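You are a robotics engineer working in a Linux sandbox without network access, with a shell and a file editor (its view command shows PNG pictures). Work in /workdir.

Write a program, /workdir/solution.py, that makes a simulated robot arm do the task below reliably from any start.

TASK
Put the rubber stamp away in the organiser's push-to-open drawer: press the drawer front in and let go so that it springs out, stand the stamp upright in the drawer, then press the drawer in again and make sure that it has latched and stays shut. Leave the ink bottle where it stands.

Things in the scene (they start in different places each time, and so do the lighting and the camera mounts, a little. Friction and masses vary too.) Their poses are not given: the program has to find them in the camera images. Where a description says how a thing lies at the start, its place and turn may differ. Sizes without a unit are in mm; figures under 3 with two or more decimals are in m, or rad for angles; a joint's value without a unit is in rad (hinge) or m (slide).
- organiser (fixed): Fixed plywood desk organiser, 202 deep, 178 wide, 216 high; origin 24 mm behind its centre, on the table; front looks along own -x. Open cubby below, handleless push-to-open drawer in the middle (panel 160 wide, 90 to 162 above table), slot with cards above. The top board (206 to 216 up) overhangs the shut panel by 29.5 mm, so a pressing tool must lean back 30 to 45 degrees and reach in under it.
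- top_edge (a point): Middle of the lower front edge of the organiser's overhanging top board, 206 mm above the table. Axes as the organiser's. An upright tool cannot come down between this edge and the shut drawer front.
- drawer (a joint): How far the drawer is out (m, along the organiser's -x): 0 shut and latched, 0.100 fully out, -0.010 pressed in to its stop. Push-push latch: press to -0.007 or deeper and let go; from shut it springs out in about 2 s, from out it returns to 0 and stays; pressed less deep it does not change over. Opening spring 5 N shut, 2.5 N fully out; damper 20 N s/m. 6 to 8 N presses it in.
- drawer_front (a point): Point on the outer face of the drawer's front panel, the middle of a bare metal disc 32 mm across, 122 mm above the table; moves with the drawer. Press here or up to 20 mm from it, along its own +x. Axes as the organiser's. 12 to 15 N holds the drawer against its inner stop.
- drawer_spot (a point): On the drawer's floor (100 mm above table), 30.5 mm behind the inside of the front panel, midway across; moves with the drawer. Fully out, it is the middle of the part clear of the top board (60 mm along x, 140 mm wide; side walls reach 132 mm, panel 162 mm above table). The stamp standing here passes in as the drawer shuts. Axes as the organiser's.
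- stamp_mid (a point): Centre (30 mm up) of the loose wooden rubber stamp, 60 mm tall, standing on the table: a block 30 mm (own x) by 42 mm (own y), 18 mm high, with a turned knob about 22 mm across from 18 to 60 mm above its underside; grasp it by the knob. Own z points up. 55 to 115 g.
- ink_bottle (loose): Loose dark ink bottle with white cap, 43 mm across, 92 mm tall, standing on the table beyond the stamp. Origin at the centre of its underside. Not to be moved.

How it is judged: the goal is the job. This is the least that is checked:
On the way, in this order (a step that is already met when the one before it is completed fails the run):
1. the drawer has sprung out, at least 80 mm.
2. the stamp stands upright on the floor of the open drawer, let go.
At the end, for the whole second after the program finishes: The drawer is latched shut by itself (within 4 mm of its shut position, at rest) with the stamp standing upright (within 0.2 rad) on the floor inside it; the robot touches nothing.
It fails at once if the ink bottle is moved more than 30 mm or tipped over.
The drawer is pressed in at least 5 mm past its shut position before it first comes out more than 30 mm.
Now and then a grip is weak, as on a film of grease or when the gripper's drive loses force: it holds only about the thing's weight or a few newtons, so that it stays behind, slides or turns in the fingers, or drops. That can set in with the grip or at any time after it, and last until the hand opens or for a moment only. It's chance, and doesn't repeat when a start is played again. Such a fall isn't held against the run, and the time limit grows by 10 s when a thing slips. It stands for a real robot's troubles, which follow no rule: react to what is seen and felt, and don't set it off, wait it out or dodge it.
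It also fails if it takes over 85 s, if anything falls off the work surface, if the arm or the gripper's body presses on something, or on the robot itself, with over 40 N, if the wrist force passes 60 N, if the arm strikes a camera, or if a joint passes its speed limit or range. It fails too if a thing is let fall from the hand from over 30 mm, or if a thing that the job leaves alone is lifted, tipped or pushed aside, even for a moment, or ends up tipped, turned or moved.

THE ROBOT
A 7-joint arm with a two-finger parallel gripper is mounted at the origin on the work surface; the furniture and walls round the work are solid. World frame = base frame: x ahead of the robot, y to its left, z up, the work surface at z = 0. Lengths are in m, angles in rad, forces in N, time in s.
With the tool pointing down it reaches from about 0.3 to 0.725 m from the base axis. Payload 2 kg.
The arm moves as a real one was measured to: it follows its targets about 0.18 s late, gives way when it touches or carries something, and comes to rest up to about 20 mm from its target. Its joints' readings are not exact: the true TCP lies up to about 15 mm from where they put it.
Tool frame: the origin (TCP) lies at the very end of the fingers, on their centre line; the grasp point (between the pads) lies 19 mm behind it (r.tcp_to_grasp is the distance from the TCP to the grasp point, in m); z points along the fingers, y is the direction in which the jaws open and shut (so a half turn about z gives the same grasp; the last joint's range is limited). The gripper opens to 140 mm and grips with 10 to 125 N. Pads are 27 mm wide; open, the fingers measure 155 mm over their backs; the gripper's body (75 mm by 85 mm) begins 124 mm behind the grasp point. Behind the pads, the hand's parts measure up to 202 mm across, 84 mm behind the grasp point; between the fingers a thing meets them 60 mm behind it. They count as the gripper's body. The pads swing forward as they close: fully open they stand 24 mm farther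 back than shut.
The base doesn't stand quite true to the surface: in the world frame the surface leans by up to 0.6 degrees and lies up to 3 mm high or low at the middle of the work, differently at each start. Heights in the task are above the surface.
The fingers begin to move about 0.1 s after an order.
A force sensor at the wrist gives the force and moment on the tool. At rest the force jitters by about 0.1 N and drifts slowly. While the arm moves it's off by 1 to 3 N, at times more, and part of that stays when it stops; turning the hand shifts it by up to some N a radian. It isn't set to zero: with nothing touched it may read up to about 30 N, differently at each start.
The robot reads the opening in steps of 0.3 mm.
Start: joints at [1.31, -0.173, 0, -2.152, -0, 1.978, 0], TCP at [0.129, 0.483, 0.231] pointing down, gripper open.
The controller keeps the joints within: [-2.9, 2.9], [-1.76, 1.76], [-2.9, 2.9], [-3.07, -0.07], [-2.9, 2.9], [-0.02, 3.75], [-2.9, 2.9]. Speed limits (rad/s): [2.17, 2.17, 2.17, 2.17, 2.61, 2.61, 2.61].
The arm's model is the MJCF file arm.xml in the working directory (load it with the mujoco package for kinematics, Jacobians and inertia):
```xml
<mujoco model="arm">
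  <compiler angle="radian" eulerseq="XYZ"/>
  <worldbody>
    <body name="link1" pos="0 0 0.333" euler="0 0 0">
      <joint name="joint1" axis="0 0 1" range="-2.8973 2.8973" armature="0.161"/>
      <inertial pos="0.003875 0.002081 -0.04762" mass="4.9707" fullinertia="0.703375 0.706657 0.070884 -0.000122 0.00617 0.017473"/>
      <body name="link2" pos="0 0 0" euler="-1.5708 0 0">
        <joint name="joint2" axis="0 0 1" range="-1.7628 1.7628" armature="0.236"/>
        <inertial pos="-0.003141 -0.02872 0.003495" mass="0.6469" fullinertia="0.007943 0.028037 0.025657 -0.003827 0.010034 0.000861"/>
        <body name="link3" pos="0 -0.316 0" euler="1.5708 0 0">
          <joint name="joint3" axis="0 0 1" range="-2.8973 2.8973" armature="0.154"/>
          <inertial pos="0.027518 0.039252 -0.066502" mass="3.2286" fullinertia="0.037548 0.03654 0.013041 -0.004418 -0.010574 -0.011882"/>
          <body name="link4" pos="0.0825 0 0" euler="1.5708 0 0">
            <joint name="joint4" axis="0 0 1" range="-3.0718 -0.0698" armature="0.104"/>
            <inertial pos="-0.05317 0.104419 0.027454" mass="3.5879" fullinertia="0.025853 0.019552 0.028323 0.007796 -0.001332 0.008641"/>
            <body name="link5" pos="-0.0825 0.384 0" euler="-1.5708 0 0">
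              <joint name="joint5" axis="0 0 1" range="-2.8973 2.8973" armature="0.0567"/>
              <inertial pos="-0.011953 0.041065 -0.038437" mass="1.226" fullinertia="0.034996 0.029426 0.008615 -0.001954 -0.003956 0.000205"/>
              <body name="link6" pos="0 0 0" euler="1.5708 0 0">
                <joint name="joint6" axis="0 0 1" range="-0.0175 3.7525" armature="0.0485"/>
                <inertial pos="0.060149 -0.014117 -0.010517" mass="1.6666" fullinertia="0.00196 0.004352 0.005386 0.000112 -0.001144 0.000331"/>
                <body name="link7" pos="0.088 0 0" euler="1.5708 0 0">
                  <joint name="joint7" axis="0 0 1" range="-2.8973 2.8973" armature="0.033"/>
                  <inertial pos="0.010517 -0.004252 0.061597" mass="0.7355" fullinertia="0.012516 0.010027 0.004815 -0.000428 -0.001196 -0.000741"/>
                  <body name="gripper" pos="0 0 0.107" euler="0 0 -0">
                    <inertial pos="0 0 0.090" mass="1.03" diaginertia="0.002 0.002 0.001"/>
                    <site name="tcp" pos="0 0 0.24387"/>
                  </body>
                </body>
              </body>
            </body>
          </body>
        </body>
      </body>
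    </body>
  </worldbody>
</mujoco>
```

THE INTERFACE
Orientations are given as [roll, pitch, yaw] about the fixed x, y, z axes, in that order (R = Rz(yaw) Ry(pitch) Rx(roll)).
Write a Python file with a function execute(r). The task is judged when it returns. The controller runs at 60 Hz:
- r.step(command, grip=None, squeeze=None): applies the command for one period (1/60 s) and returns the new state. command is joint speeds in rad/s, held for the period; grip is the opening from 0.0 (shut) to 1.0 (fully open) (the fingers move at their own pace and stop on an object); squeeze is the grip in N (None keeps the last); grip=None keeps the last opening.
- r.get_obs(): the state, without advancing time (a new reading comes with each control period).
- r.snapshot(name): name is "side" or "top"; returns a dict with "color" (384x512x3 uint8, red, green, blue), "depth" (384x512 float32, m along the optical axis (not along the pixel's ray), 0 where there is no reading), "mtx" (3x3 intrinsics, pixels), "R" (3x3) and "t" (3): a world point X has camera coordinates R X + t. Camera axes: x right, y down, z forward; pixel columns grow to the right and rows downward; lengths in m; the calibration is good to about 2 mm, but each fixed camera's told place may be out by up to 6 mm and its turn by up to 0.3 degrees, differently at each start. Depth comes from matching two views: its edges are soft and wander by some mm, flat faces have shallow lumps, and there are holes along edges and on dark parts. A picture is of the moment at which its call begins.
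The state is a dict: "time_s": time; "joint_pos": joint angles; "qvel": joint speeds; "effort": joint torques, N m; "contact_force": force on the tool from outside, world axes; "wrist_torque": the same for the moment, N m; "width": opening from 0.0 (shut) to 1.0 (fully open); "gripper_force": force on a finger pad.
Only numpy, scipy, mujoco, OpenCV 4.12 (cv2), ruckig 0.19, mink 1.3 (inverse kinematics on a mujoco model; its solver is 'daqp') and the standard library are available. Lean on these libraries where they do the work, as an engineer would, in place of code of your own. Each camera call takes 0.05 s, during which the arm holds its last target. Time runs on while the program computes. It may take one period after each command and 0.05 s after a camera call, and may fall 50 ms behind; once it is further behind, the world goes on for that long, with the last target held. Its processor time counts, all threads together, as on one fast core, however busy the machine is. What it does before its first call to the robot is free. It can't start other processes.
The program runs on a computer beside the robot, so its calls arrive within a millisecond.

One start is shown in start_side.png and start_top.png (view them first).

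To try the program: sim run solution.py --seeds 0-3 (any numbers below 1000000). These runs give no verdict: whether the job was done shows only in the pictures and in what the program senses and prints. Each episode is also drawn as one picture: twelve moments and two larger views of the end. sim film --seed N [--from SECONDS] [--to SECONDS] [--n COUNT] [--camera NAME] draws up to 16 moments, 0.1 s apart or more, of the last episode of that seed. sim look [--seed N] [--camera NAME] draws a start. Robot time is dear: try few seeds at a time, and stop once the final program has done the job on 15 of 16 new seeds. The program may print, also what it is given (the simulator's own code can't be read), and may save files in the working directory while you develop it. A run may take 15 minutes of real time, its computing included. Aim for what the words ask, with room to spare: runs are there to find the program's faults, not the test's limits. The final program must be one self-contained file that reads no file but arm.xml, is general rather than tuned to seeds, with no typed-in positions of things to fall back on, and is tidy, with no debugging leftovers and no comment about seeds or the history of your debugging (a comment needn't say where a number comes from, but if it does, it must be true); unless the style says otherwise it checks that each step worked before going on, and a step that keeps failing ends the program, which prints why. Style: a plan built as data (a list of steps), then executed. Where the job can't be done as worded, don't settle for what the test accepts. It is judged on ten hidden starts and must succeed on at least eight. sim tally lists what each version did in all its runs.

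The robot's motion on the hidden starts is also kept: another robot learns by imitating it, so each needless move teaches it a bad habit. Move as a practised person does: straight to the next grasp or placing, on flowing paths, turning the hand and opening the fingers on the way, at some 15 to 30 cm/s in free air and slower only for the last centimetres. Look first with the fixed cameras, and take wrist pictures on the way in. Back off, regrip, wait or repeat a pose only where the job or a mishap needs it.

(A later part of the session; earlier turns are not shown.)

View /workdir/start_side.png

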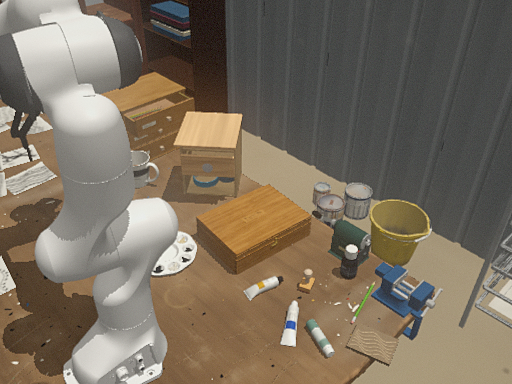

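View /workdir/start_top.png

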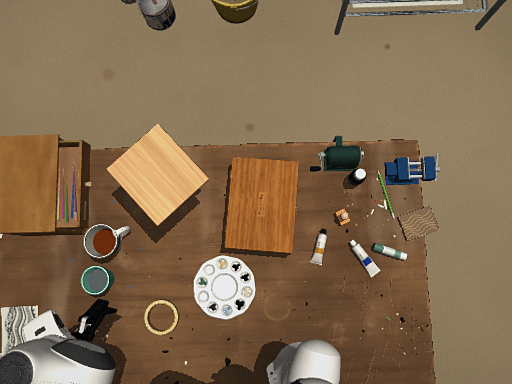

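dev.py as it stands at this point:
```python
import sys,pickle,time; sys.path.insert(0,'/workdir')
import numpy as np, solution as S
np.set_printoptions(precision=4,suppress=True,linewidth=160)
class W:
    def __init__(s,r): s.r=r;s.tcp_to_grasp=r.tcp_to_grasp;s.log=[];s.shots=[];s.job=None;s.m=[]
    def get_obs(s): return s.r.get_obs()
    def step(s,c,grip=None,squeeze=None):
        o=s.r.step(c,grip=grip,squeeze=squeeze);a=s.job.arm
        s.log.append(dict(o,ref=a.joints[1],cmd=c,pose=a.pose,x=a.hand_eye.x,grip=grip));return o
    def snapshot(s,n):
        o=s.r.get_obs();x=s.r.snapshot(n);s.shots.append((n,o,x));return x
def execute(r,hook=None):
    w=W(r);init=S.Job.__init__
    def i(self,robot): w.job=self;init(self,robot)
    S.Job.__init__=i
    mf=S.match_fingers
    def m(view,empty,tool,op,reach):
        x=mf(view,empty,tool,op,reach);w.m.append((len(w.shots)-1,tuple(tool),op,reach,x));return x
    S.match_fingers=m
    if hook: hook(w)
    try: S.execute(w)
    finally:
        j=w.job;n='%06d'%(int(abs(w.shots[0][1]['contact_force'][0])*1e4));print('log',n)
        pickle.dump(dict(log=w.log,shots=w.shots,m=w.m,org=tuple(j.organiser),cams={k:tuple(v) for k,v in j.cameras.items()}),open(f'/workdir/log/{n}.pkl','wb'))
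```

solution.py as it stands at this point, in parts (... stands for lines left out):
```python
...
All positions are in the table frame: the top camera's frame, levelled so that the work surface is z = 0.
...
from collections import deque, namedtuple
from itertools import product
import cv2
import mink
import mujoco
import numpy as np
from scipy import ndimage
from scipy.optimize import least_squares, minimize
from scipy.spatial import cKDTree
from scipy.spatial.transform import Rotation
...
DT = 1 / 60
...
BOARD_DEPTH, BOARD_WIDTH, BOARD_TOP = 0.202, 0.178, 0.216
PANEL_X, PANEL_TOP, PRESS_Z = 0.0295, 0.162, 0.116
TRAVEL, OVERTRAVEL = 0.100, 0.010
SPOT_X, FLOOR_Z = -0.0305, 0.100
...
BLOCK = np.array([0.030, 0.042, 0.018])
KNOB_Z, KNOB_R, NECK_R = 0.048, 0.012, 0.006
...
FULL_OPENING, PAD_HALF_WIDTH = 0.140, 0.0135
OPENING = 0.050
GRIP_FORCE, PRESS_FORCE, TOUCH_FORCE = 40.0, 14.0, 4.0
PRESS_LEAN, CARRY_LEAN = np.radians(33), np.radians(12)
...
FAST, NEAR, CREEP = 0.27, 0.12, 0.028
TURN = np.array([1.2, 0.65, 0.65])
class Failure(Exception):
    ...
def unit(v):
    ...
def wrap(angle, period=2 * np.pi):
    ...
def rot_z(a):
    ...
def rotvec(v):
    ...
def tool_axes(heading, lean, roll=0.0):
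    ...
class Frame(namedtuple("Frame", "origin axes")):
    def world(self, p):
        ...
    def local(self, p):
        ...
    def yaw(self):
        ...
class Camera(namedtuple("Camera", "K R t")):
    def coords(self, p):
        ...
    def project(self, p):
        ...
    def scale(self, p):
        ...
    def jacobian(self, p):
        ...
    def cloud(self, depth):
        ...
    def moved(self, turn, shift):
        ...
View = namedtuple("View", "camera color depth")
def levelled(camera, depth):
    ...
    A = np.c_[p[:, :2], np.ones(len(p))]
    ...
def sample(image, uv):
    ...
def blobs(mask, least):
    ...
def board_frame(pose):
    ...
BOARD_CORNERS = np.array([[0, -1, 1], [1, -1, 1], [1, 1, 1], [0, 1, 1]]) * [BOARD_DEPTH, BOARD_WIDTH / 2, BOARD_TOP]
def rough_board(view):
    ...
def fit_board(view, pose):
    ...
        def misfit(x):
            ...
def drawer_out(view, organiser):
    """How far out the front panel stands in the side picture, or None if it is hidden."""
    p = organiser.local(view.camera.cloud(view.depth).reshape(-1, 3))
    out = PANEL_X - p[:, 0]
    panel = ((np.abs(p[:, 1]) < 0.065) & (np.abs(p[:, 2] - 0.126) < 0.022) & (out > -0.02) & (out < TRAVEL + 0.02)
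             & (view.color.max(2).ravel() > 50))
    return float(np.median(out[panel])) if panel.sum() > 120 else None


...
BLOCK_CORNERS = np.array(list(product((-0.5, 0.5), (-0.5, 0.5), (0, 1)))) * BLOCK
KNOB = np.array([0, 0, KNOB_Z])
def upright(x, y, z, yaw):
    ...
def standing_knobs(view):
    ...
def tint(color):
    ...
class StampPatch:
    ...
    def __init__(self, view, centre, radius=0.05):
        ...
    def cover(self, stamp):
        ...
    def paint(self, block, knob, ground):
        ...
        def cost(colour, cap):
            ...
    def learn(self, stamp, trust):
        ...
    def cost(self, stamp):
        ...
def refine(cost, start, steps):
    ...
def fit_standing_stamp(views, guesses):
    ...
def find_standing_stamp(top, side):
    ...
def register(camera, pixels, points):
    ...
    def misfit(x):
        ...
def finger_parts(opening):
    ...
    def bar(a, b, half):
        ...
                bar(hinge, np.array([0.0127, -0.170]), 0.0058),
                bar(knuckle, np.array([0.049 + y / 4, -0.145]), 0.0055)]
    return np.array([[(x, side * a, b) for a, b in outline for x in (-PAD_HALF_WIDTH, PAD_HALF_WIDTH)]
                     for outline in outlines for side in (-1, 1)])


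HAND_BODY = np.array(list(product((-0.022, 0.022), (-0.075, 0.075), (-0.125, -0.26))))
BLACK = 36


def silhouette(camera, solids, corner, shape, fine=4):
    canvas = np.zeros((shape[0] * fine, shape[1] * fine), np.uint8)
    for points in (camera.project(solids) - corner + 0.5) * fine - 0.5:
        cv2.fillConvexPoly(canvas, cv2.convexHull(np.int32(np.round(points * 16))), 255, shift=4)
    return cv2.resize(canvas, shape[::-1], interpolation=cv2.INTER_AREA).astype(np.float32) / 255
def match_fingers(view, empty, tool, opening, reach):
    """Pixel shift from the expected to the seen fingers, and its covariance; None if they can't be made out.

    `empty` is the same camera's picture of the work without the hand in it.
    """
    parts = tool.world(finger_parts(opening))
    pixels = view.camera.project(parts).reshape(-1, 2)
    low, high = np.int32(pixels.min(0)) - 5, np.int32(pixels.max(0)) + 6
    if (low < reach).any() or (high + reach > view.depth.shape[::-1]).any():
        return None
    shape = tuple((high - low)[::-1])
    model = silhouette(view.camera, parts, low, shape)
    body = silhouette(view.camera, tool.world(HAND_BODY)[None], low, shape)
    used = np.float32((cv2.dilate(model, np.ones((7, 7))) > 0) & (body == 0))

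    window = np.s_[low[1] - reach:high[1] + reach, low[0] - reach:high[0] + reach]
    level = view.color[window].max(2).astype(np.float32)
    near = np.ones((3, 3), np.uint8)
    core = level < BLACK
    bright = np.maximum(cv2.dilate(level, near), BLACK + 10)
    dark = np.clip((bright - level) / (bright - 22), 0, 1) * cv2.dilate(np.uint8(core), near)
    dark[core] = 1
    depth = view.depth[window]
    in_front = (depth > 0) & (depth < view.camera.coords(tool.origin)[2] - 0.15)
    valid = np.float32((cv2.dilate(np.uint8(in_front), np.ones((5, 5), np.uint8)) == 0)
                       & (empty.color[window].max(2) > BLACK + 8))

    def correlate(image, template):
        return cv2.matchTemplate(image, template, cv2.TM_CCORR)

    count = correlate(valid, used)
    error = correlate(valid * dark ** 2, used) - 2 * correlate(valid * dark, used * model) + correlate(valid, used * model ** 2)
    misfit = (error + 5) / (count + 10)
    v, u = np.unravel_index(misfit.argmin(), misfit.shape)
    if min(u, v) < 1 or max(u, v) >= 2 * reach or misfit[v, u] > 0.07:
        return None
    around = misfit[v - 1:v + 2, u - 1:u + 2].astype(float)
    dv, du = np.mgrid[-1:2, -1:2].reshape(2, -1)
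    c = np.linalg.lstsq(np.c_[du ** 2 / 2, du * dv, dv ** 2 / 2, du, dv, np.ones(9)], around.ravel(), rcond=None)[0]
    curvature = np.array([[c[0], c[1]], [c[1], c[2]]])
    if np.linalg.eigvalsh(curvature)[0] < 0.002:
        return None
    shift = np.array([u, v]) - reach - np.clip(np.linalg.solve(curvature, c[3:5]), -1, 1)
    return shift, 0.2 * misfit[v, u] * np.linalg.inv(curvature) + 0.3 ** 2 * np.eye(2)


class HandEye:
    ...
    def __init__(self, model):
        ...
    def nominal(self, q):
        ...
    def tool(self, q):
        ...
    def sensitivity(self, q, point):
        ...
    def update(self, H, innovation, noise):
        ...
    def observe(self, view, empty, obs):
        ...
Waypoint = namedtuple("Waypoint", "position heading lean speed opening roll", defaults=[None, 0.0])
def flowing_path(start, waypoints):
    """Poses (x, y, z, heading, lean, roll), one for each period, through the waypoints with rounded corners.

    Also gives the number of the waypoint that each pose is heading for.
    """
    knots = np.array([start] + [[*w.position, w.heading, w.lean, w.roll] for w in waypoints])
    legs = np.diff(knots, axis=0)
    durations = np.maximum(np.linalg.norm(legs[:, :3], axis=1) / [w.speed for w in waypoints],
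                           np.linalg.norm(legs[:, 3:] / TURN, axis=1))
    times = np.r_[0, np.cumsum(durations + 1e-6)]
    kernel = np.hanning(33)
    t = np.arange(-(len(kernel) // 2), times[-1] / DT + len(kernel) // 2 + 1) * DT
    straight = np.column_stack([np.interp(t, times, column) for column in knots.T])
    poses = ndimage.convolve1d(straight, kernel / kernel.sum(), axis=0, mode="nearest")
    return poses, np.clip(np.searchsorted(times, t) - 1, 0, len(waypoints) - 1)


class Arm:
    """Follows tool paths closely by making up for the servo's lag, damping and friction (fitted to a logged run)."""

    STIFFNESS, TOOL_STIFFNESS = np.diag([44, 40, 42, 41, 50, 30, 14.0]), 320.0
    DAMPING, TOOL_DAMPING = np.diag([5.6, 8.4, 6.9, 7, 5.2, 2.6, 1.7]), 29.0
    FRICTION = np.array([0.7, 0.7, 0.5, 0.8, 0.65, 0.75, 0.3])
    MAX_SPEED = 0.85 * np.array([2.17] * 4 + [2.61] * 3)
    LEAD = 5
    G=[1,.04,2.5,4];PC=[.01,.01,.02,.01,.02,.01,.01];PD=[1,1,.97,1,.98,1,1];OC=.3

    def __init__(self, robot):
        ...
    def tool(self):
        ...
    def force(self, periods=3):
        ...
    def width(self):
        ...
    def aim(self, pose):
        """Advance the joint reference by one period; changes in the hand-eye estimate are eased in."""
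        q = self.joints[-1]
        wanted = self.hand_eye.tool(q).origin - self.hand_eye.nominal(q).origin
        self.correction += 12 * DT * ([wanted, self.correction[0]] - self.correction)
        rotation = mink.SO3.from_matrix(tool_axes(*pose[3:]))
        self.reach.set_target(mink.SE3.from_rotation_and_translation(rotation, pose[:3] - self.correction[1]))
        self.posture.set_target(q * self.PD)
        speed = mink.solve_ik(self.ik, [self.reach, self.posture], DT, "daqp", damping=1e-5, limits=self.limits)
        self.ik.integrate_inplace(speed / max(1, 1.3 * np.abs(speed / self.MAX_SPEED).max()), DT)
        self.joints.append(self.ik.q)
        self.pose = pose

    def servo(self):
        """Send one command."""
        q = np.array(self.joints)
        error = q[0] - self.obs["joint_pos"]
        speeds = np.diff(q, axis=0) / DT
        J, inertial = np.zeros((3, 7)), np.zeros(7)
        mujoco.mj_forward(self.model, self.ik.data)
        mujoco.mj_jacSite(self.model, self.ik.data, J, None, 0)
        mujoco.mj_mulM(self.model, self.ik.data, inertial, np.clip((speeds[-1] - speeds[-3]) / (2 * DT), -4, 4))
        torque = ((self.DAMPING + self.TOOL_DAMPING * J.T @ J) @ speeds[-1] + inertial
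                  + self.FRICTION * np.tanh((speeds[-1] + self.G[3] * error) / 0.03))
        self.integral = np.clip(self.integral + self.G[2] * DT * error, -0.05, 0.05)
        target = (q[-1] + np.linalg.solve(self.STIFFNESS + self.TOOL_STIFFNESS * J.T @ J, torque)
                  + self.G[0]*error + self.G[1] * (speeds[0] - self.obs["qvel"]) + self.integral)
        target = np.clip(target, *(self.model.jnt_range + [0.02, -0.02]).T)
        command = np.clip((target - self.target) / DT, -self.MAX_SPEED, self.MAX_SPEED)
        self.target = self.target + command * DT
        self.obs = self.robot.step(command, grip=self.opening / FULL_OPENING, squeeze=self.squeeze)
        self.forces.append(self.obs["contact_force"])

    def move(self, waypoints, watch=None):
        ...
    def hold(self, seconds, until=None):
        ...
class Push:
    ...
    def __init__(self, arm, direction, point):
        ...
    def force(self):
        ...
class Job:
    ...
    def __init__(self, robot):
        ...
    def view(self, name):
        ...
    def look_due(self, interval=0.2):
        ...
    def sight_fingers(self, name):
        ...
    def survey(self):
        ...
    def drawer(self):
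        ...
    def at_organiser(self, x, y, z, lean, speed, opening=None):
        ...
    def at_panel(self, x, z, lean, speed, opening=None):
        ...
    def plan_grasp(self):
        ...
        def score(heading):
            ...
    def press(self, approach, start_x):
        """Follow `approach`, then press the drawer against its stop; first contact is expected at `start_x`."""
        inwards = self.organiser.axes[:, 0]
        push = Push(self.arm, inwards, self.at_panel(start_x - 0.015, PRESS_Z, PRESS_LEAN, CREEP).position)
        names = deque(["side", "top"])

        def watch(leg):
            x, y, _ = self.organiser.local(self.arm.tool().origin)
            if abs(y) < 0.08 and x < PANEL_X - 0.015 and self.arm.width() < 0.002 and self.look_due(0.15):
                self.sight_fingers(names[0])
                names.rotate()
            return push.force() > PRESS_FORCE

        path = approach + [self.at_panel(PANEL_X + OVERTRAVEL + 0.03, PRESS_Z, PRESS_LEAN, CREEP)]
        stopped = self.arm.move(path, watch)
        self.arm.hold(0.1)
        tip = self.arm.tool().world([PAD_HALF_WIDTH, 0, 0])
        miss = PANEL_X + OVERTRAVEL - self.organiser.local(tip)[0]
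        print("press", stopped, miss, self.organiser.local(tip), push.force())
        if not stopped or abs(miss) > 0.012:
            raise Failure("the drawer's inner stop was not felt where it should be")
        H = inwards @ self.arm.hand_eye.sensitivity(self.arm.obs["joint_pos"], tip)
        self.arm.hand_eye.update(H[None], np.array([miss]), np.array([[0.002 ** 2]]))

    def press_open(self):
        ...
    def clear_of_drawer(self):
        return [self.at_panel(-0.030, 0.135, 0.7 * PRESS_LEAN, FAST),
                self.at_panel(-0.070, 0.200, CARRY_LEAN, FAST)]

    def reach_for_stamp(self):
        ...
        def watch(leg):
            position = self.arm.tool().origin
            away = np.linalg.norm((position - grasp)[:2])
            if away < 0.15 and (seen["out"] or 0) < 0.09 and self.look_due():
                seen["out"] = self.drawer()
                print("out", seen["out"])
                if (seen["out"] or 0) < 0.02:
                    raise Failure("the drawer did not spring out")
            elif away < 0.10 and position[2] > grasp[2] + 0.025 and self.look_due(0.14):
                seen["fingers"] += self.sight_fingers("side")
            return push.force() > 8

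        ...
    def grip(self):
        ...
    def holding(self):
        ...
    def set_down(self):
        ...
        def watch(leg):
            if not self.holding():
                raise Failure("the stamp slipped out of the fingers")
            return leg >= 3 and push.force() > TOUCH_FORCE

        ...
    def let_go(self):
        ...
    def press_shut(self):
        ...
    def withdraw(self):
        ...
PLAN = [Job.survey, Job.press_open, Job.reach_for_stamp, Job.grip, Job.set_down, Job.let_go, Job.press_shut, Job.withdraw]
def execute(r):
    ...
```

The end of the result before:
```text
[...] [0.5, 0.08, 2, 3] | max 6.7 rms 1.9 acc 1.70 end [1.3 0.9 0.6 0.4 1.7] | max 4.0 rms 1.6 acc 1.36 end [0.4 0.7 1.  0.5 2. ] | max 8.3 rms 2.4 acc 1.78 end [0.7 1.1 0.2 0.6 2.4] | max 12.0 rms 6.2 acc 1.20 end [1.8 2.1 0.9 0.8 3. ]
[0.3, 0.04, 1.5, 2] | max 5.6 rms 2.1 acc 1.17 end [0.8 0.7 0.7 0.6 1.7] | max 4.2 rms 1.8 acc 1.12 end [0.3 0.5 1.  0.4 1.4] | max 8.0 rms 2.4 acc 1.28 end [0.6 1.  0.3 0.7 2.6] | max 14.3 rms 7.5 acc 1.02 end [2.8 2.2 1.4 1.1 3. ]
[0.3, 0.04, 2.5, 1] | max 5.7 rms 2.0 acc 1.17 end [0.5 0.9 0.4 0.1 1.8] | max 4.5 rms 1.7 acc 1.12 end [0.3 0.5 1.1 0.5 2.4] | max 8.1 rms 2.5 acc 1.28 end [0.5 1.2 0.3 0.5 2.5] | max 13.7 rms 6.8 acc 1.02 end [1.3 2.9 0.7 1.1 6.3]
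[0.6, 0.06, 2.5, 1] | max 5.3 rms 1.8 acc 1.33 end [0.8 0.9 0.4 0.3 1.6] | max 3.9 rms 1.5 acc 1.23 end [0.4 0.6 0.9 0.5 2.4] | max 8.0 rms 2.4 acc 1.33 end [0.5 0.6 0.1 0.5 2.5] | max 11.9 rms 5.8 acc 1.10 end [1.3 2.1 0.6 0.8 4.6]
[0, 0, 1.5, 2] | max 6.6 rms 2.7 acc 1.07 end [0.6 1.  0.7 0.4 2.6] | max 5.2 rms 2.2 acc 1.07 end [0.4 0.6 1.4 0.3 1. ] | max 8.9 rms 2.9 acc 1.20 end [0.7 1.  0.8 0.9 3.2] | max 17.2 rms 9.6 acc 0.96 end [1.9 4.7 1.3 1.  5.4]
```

```bash
cd /workdir; python - <<'E'
s=open('solution.py').read()
s=s.replace("\n    G=[1,.04,2.5,4];PC=[.01,.01,.02,.01,.02,.01,.01];PD=[1,1,.97,1,.98,1,1];OC=.3","")
s=s.replace("self.OC","0.3").replace("self.PC","[0.01, 0.01, 0.02, 0.01, 0.02, 0.01, 0.01]").replace("q * self.PD","q * [1, 1, 0.97, 1, 0.98, 1, 1]")
s=s.replace("self.G[3]","3").replace("self.G[2]","2").replace("self.G[0]*error","0.5 * error").replace("self.G[1]","0.04")
s=s.replace('''        self.arm.hold(0.1)
        tip =''','''        tip =''')
s=s.replace("0.135, 0.7 * PRESS_LEAN, FAST)","0.135, 0.75 * PRESS_LEAN, 0.2)").replace("0.200, CARRY_LEAN, FAST)","0.200, 0.5 * PRESS_LEAN, FAST)")
s=s.replace('''                raise Failure("the stamp slipped out''','''                self.arm.hold(1.0);self.view("top");self.view("side")
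                raise Failure("the stamp slipped out''')
open('solution.py','w').write(s)
E
sim run dev.py --seeds 1-6
```

```text
seed 1: ran (4.95 s)
  peaks (forces smoothed over 0.04 s; joint_speed as a share of its limit): {'wrist_N': 22.59, 'joint_speed': 0.33}
  printed:
    survey 0.05
    press True -0.0018337485879308044 [0.0413 0.0003 0.1158] 17.771103771650207
    press_open 3.6333
    reach_for_stamp the fingers met something on the way down to the stamp
    log 010019
seed 2: ran (4.8 s)
  peaks (forces smoothed over 0.04 s; joint_speed as a share of its limit): {'wrist_N': 21.13, 'joint_speed': 0.38}
  printed:
    survey 0.05
    press True -0.0005433843454053164 [ 0.04   -0.0006  0.1147] 16.958660701903085
    press_open 3.4833
    reach_for_stamp the fingers met something on the way down to the stamp
    log 002673
seed 3: ran (18.17 s, 0.05 s of it while the program computed)
  peaks (forces smoothed over 0.04 s; joint_speed as a share of its limit): {'wrist_N': 19.33, 'joint_speed': 0.61}
  printed:
    survey 0.05
    press True -0.0019538463139542536 [0.0415 0.0002 0.1146] 15.447348015811016
    press_open 3.75
    out 0.09872859154266111
    {'fingers': 7, 'out': 0.09872859154266111} [ 0.0002 -0.0005 -0.0002]
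    reach_for_stamp 7.3
    grip 0.01947 38.866293247338035
    grip 7.5833
    down True [ 0.0004 -0.0006 -0.0002]
    set_down 11.3833
    let_go 11.5833
    press True -0.000975084383105472 [0.0405 0.0018 0.1145] 15.605548278341297
    press_shut 14.9333
    end 0.0004767118850079414
    end 0.0008404537867242809
    withdraw 16.8167
    log 032270
seed 4: ran (4.75 s, 0.05 s of it while the program computed)
  peaks (forces smoothed over 0.04 s; joint_speed as a share of its limit): {'wrist_N': 21.55, 'joint_speed': 0.4}
  printed:
    survey 0.05
    press True -1.5487955864840197e-05 [ 0.0395 -0.0016  0.1145] 14.837222034985217
    press_open 3.4333
    reach_for_stamp the fingers met something on the way down to the stamp
    log 080638
seed 5: ran (5.06 s, 0.06 s of it while the program computed)
  peaks (forces smoothed over 0.04 s; joint_speed as a share of its limit): {'wrist_N': 20.55, 'joint_speed': 0.36}
  printed:
    survey 0.05
    press True -0.0015578706955945015 [ 0.0411 -0.0007  0.1151] 16.172136119444637
    press_open 3.7417
    reach_for_stamp the fingers met something on the way down to the stamp
    log 015400
seed 6: ran (5.49 s, 0.06 s of it while the program computed)
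  peaks (forces smoothed over 0.04 s; joint_speed as a share of its limit): {'wrist_N': 26.66, 'joint_speed': 0.53}
  printed:
    survey 0.05
    press True -0.018203334415436555 [ 0.0577 -0.0009  0.1148] 17.181798972578736
    press_open the drawer's inner stop was not felt where it should be
    log 035382
seed 1 drawn, picture: /workdir/pics/film_20_1.png
seed 2 drawn, picture: /workdir/pics/film_20_2.png
seed 3 drawn, picture: /workdir/pics/film_20_3.png
seed 4 drawn, picture: /workdir/pics/film_20_4.png
seed 5 drawn, picture: /workdir/pics/film_20_5.png
seed 6 drawn, picture: /workdir/pics/film_20_6.png
6 run
```

```bash
cd /workdir; python an.py 035382; cp pics/m.png pics/m6.png; cp pics/plot.png pics/plot6.png; python an.py 032270 | head -1
```

View /workdir/pics/m6.png

View /workdir/pics/plot.png

```text
q [ 0.58 -0.69 -0.2  -3.   -0.33  1.98 -0.24] [ 1.31 -0.17  0.   -2.15  0.    3.2   0.  ] x [  0.62   3.1   -2.16   0.63   6.08  -0.87  -0.22  -5.3    3.55   0.62   4.     8.49 -12.88]
1.54 side 13 (array([-1.07,  3.14]), array([0.47, 0.76]))
1.71 top 8 (array([-1.99, -5.93]), array([1.44, 0.95]))
1.86 side 5 (array([-0.28,  0.4 ]), array([0.51, 0.71]))
2.01 top 5 None
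2.17 side 4 (array([0.27, 0.2 ]), array([0.49, 0.62]))
2.33 top 5 None
2.49 side 4 (array([0.94, 0.08]), array([0.48, 0.57]))
2.64 top 5 None
2.81 side 4 (array([ 0.44, -0.26]), array([0.6 , 0.65]))
q [-0.37 -0.5  -0.22 -2.8  -0.09  1.98 -1.93] [ 1.31  0.09  0.07 -2.15  0.35  3.3   0.  ] x [-1.51  3.53 -0.83 -6.    6.69 -6.43  0.09 -4.02 -0.69 -1.51 -1.2  -4.29  8.13]
```

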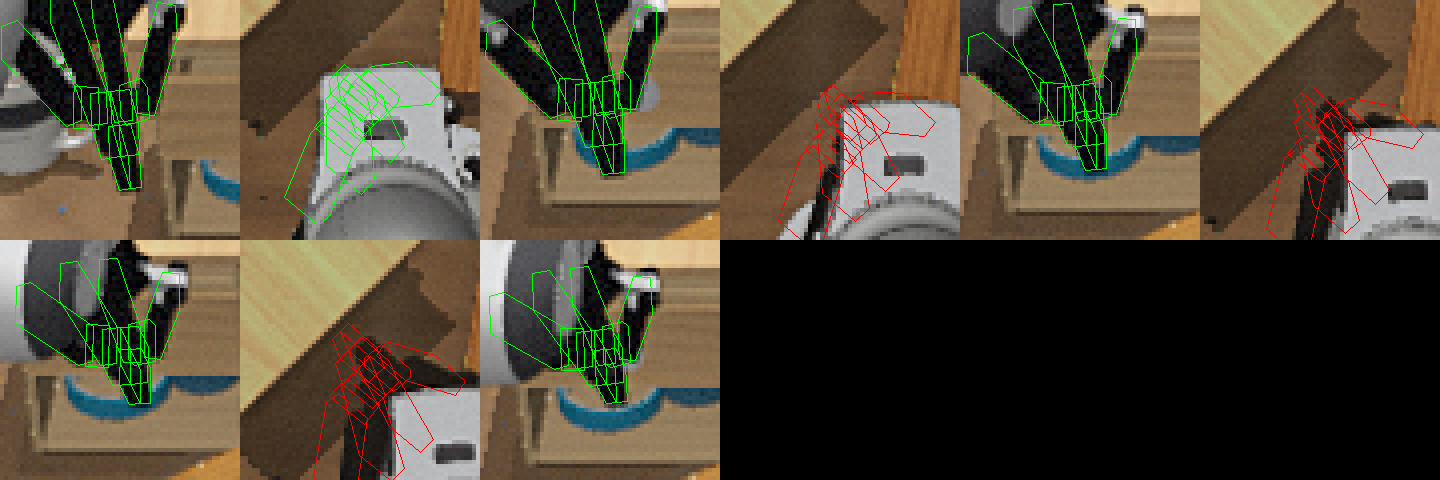

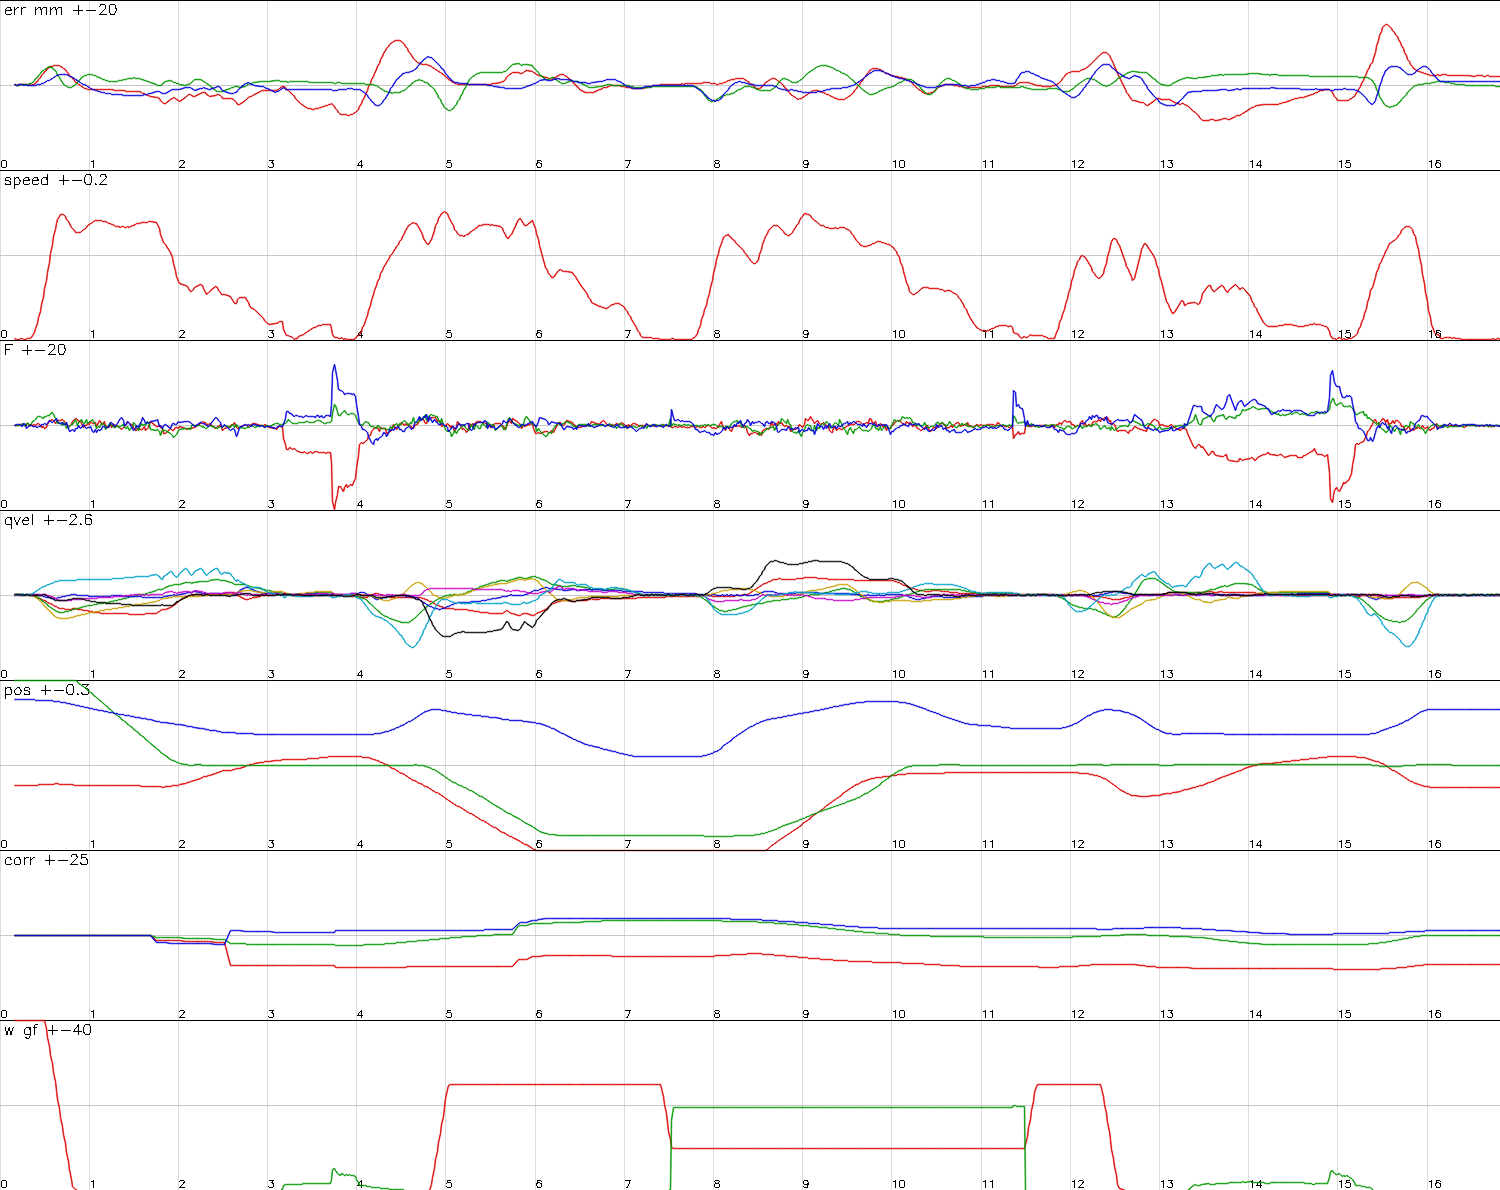

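```bash
cd /workdir; cat > t4.py <<'E'
import glob,pickle,numpy as np,solution as S,cv2
for f in sorted(glob.glob('log/[0-9]*.pkl')):
    L=pickle.load(open(f,'rb'))
    for cam in('side','top'):
        px=[];bg=[]
        for i,tool,op,reach,x in L['m']:
            n,o,s=L['shots'][i]
            if n!=cam or (x is None and f!='log/035382.pkl'): continue
            c=S.Camera(*L['cams'][n]);T=S.Frame(*tool);sh=np.zeros(2) if x is None else x[0]
            if x is None: sh=np.array([2,6.])
            m=S.silhouette(c,T.world(S.finger_parts(op)[:6]),-sh,(384,512),1)>0
            k=(cv2.erode(np.uint8(m),np.ones((3,3)))>0)&(s['color'].max(2)<80);px.append(s['color'][k])
        if px and sum(map(len,px)): px=np.vstack(px);print(f,cam,len(px),np.median(px,0),np.percentile(px.mean(1),[5,50,90,97]).round(),np.percentile(px.max(1),[50,90,97]))
E
python t4.py
```

```text
log/002673.pkl side 1163 [20. 21. 22.] [ 7. 21. 31. 42.] [24. 35. 48.]
log/002673.pkl top 299 [10. 11. 11.] [ 0. 11. 44. 58.] [13.  49.2 60. ]
log/010019.pkl side 1017 [17. 17. 18.] [ 2. 17. 28. 42.] [21.   31.   48.56]
log/010019.pkl top 197 [7. 7. 8.] [ 0.  7. 26. 69.] [10.  33.8 73. ]
log/015400.pkl side 1188 [11. 11. 12.] [ 0. 11. 24. 35.] [16. 28. 45.]
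log/015400.pkl top 248 [6. 6. 7.] [ 0.  6. 36. 53.] [ 8.   38.3  57.77]
log/032270.pkl side 5559 [17. 17. 19.] [ 3. 18. 28. 42.] [21. 32. 51.]
log/032270.pkl top 37 [6. 5. 7.] [ 0.  7. 39. 65.] [ 8.   46.4  65.88]
log/035382.pkl side 1138 [14. 15. 16.] [ 1. 15. 28. 35.] [19. 31. 41.]
log/035382.pkl top 367 [33. 29. 24.] [19. 28. 57. 69.] [33. 74. 77.]
log/035704.pkl side 5415 [20. 21. 23.] [ 7. 21. 32. 45.] [25. 35. 51.]
log/035704.pkl top 937 [12. 12. 13.] [ 2. 12. 28. 51.] [14.   31.   55.92]
log/080638.pkl top 382 [ 8.  8. 10.] [ 0.  8. 33. 60.] [11.   35.8  61.57]
```

```bash
cd /workdir; python an.py 080638; python - <<'E'
import pickle,numpy as np
L=pickle.load(open('/workdir/log/035382.pkl','rb'));import solution as S
i,tool,*_=L['m'][7];s=L['shots'][i][2];u=S.Camera(*L['cams']['top']).project(tool[0]).astype(int)
print(s['color'][u[1]:u[1]+20,u[0]-4:u[0]+16].max(2))
E
```

View /workdir/pics/m.png

```text
q [ 0.65 -0.61 -0.05 -2.93 -0.06  1.98 -0.14] [ 1.31 -0.17  0.   -2.15  0.01  3.24  0.01] x [ 0.67  1.48 -1.45 -3.81  2.29 -1.61 -0.14 -0.45 -1.47  0.67 -8.05 -1.04 -0.38]
1.45 side 13 None
1.60 top 13 None
1.77 side 13 None
1.92 top 13 (array([0.7 , 4.81]), array([0.53, 0.9 ]))
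2.08 side 10 None
2.25 top 5 (array([ 0.54, -0.21]), array([0.5 , 0.58]))
2.42 side 10 None
2.58 top 4 (array([ 0.3 , -0.61]), array([0.53, 0.6 ]))
2.75 side 9 None
[[ 73  72  73  75  79  79  61  28  28  43  75  87  85  81  78  83  77  83
   74  76]
 [ 73  72  73  79  73  48  34  32  33  33  40  62  84  88  82  74  77  77
   79  79]
 [ 70  71  76  69  57  32  33  30  34  35  24  34  59  93  85  78  80  76
   77  77]
 [ 74  71  75  70  54  28  35  32  32  29  29  28  34  63  89  82  83  84
   84  71]
 [ 69  71  76  78  75  28  29  34  28  37  28  29  31  34  48  88  82  53
   42  36]
 [ 73  70  65  74  78  39  31  36  37  35  34  34  33  31  34  61  61  31
   26  32]
 [ 69  69  70  71  78  74  27  28  34  37  33  33  34  26  35  30  38  35
   34  39]
 [ 74  69  71  72  74  77  44  28  40  35  32  36  33  36  35  29  36  37
   34  40]
 [ 71  69  75  72  76  72  41  29  33  34  35  37  29  35  35  36  38  33
   24  31]
 [ 66  68  70  69  76  76  74  31  33  34  29  35  34  40  38  30  33  34
   36  30]
 [ 71  66  75  72  75  76  50  31  28  32  32  35  34  31  29  35  31  33
   36  39]
 [ 65  68  72  67  73  60  24  34  25  36  30  37  35  34  30  35  28  32
   30  23]
 [ 65  70  62  70  68  37  33  30  34  30  33  33  26  33  28  22  20  12
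   19  32]
 [ 68  69  69  71  62  42  27  36  34  38  29  28  28  25  44  56  97 137
  154 152]
 [ 68  69  69  72  72  65  43  27  32  34  33  25  31  62 151 146 156 165
  170 178]
 [ 69  70  70  68  73  73  66  38  27  35  32  28  38  81 160 192 195 186
  184 185]
 [ 73  67  71  72  75  79  69  33  29  32  30  30  28  85 163 196 190 184
  187 187]
 [ 70  73  68  71  60  46  55  25  31  32  30  29  33  83 128 195 185 185
  186 187]
 [ 67  71  71  49  30  29  34  30  33  31  30  34  29  93 158 197 187 187
  187 189]
 [ 67  75  67  27  26  29  32  35  29  32  28  27  28  57 132 196 191 186
  185 182]]
```

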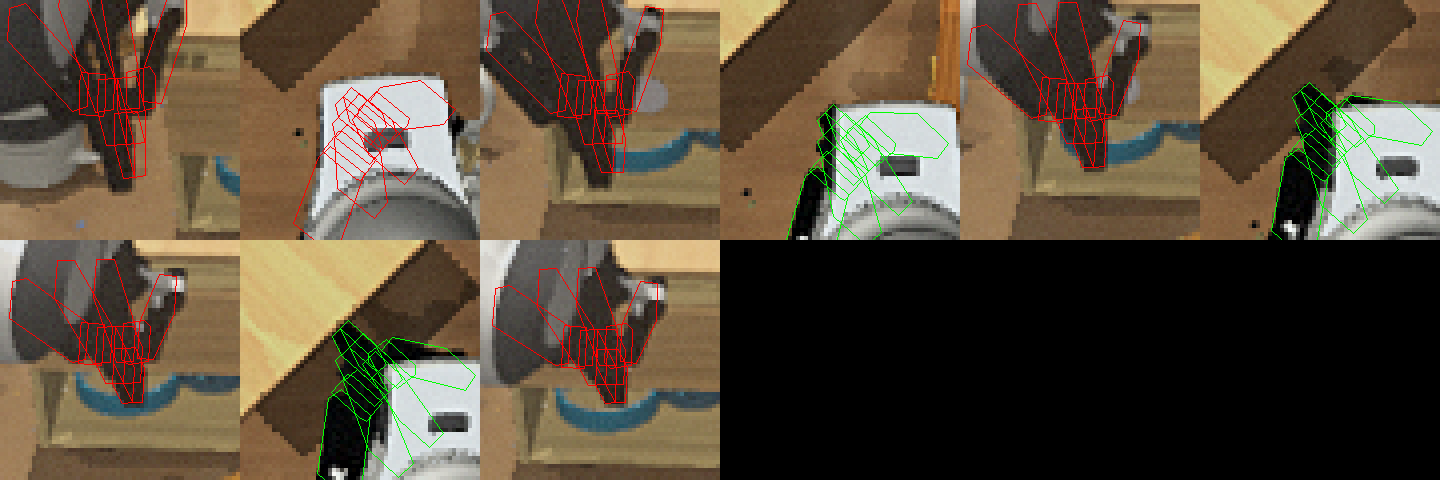

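```bash
cd /workdir; python - <<'E'
s=open('solution.py').read()
s=s.replace("BLACK = 36\n","")
a=s.index("    level = view.color[window]");b=s.index("    def correlate")
s=s[:a]+'''    level = view.color[window].max(2).astype(np.float32)
    black = np.partition(cv2.blur(level, (3, 3)).ravel(), 60)[60] + 2
    near = np.ones((3, 3), np.uint8)
    core = level < black + 13
    bright = np.maximum(cv2.dilate(level, near), black + 24)
    dark = np.clip((bright - level) / (bright - black), 0, 1) * cv2.dilate(np.uint8(core), near)
    dark[core] = 1
    depth = view.depth[window]
    in_front = (depth > 0) & (depth < view.camera.coords(tool.origin)[2] - 0.15)
    valid = np.float32((cv2.dilate(np.uint8(in_front), np.ones((5, 5), np.uint8)) == 0)
                       & (empty.color[window].max(2) > black + 20))

'''+s[b:]
s=s.replace('''    misfit = (error + 5) / (count + 10)
    v, u = np.unravel_index(misfit.argmin(), misfit.shape)
    if min(u, v) < 1 or max(u, v) >= 2 * reach or misfit[v, u] > 0.07:
''','''    misfit = (error + 5) / (count + 10)
    v, u = np.unravel_index(misfit.argmin(), misfit.shape)
    shown = correlate(valid * dark, used * model)[v, u] / (used * model).sum()
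    if DBG: print('black %.0f misfit %.3f shown %.2f'%(black,misfit[v,u],shown),end=' ')
    if min(u, v) < 1 or max(u, v) >= 2 * reach or misfit[v, u] > 0.07 or shown < 0.25:
''')
s=s.replace('''    panel = ((np.abs(p[:, 1]) < 0.065) & (np.abs(p[:, 2] - 0.126) < 0.022) & (out > -0.02) & (out < TRAVEL + 0.02)
             & (view.color.max(2).ravel() > 50))''','''    panel = (np.abs(p[:, 1]) < 0.065) & (np.abs(p[:, 2] - 0.126) < 0.022) & (out > -0.02) & (out < TRAVEL + 0.02)''')
s=s.replace("return push.force() > 8","return push.force() > 8 and leg >= 3")
open('solution.py','w').write(s)
E
cat > t5.py <<'E'
import glob,pickle,numpy as np,solution as S,cv2,mujoco,sys
np.set_printoptions(precision=2,suppress=True);S.DBG=1
for f in sys.argv[1:]:
    L=pickle.load(open(f'log/{f}.pkl','rb'));he=S.HandEye(mujoco.MjModel.from_xml_path('arm.xml'));print(f)
    V=lambda i:S.View(S.Camera(*L['cams'][L['shots'][i][0]]),L['shots'][i][2]['color'],L['shots'][i][2]['depth'])
    for i,*_ in L['m']:
        n,o,s=L['shots'][i];ok=he.observe(V(i),V(int(n=='side')),o);q=o['joint_pos'];print(n,ok,(he.tool(q).origin-he.nominal(q).origin)*1e3)
E
python t5.py 080638 035382 032270 015400
cat > ex2.py <<'E'
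import sys; sys.path.insert(0,'/workdir')
import dev, numpy as np, solution as S
W=S.Waypoint
def go(j):
    a=j.arm
    j.clear_of_drawer=lambda:[j.at_organiser(-.12,0,.25,.2,.27)]
    j.drawer=lambda:.1
    j.reach_for_stamp();j.grip();p=a.pose[:3].copy();h=j.heading
    a.move([W(p+[0,0,.12],h,.2,.2),W(np.array([.45,-.15,.2]),-1.0,0,.2)]);a.hold(.2);j.view('side')
    for sq in (40,10):
        a.squeeze=sq;a.move([W(np.array([.45,-.15,.2]),-1.0,-1.0,.2)]);a.hold(.5);j.view('side');print(a.width(),a.obs['gripper_force'])
        a.move([W(np.array([.45,-.15,.2]),-1.0,0,.2)]);a.hold(.3);j.view('side')
    a.squeeze=40
    def w(leg):
        if a.tool().origin[1]>-.1: a.opening=.05
    a.move([W(np.array([.43,-.2,.16]),0,.2,.2),W(np.array([.43,.15,.2]),.5,.2,.27),W(np.array([.3,.3,.26]),.8,.0,.27)],w);a.hold(.3);j.view('top');j.view('side')
S.PLAN=[S.Job.survey,go]
execute=dev.execute
E
sim run ex2.py --seeds 3
```

```text
080638
black 42 misfit 0.039 shown 0.79 side True [-9.18  1.44 -6.01]
black 59 misfit 0.046 shown -0.00 top False [-9.18  1.67 -5.99]
black 45 misfit 0.026 shown 0.95 side True [-9.4   1.34 -6.32]
black 18 misfit 0.061 shown 0.23 top False [-9.47  1.39 -6.36]
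black 47 misfit 0.031 shown 0.94 side True [-9.45  0.69 -6.34]
black 10 misfit 0.046 shown 0.63 top True [-11.39  -2.48  -3.81]
black 51 misfit 0.046 shown 0.87 side True [-10.92  -2.89  -4.07]
black 10 misfit 0.043 shown 0.88 top True [-10.63  -3.    -4.21]
black 51 misfit 0.039 shown 0.77 side True [-10.36  -3.22  -3.93]
035382
black 15 misfit 0.057 shown 0.85 side True [-5.5  -1.43 -6.37]
black 55 misfit 0.055 shown 0.00 top False [-5.62 -1.21 -6.39]
black 17 misfit 0.047 shown 0.87 side True [-5.41 -1.02 -6.07]
black 54 misfit 0.035 shown 0.01 top False [-5.44 -0.97 -6.09]
black 16 misfit 0.055 shown 0.86 side True [-5.3  -1.44 -5.97]
black 30 misfit 0.053 shown 0.52 top True [-7.46 -5.61 -2.96]
black 17 misfit 0.056 shown 0.83 side True [-6.85 -6.12 -3.17]
black 30 misfit 0.041 shown 0.90 top True [-5.99 -7.03 -3.26]
black 17 misfit 0.053 shown 0.72 side True [-5.79 -7.17 -3.25]
032270
black 20 misfit 0.051 shown 0.88 side True [-0.32 -1.6  -2.27]
black 38 misfit 0.038 shown 0.00 top False [-0.4  -1.58 -2.29]
black 20 misfit 0.046 shown 0.89 side True [-0.48 -1.87 -2.49]
black 40 misfit 0.053 shown 0.00 top False [-0.48 -1.9  -2.51]
black 21 misfit 0.051 shown 0.90 side True [-0.45 -2.42 -2.71]
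black 20 misfit 0.058 shown 0.39 top True [-3.84 -8.23  1.45]
black 21 misfit 0.052 shown 0.88 side True [-3.7  -8.34  1.07]
black 13 misfit 0.059 shown 0.59 top True [-3.71 -9.13  1.41]
black 21 misfit 0.057 shown 0.81 side True [-3.68 -9.13  1.07]
black 17 misfit 0.043 shown 0.88 side True [-6.63 -3.82  3.24]
black 18 misfit 0.049 shown 0.87 side True [-6.55 -2.89  3.99]
black 18 misfit 0.049 shown 0.83 side True [-6.44 -2.33  4.49]
black 18 misfit 0.062 shown 0.86 side True [-6.59 -2.17  4.64]
black 18 misfit 0.061 shown 0.79 side True [-6.58 -2.04  4.76]
black 18 misfit 0.063 shown 0.76 side True [-6.74 -1.97  4.78]
black 18 misfit 0.046 shown 0.71 side True [-6.87 -1.88  4.74]
black 18 misfit 0.051 shown 0.85 side True [-5.53 -6.38  1.79]
black 49 misfit 0.364 shown nan top False [-5.66 -6.49  1.87]
black 19 misfit 0.045 shown 0.87 side True [-5.82 -6.83  2.02]
black 48 misfit 0.333 shown nan top False [-5.87 -7.28  2.11]
black 20 misfit 0.049 shown 0.87 side True [-5.85 -7.48  2.05]
black 50 misfit 0.263 shown -0.00 top False [-5.69 -7.65  1.89]
black 20 misfit 0.043 shown 0.88 side True [-5.5  -7.88  1.65]
black 45 misfit 0.217 shown 0.01 top False [-5.15 -8.27  1.38]
black 21 misfit 0.037 shown 0.90 side True [-4.84 -8.62  1.08]
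black 14 misfit 0.058 shown 0.40 top True [-4.47 -9.28  0.99]
black 21 misfit 0.054 shown 0.87 side True [-4.19 -9.52  0.61]
black 12 misfit 0.057 shown 0.71 top True [-4.16 -9.68  0.63]
black 22 misfit 0.046 shown 0.88 side True [-4.18 -9.67  0.41]
015400
black 12 misfit 0.055 shown 0.87 side True [-4.1   1.56 -1.93]
black 53 misfit 0.122 shown 0.70 top False [-4.07  1.69 -1.92]
black 13 misfit 0.047 shown 0.89 side True [-4.3   1.52 -2.37]
black 35 misfit 0.087 shown 0.01 top False [-4.33  1.56 -2.4 ]
black 13 misfit 0.054 shown 0.89 side True [-4.33  0.91 -2.44]
black 9 misfit 0.055 shown 0.41 top True [-6.77 -2.49  0.34]
black 13 misfit 0.055 shown 0.89 side True [-6.47 -2.7  -0.19]
black 9 misfit 0.046 shown 0.68 top True [-6.56 -2.77 -0.12]
black 14 misfit 0.054 shown 0.89 side True [-6.27 -2.96 -0.56]
seed 3: ran (23.49 s, 0.07 s of it while the program computed)
  peaks (forces smoothed over 0.04 s; joint_speed as a share of its limit): {'wrist_N': 3.14, 'joint_speed': 0.6}
  printed:
    survey 0.05
    out 0.1
    {'fingers': 8, 'out': 0.1} [ 0.0006 -0.0011 -0.0003]
    grip 0.019175 38.88612418183129
    0.019175 38.95855288588791
    0.019175 38.95852522648056
    go 22.1417
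    log 032270
seed 3 drawn, picture: /workdir/pics/film_21_3.png
1 run
/workdir/solution.py:386: RuntimeWarning: invalid value encountered in scalar divide
  shown = correlate(valid * dark, used * model)[v, u] / (used * model).sum()
```

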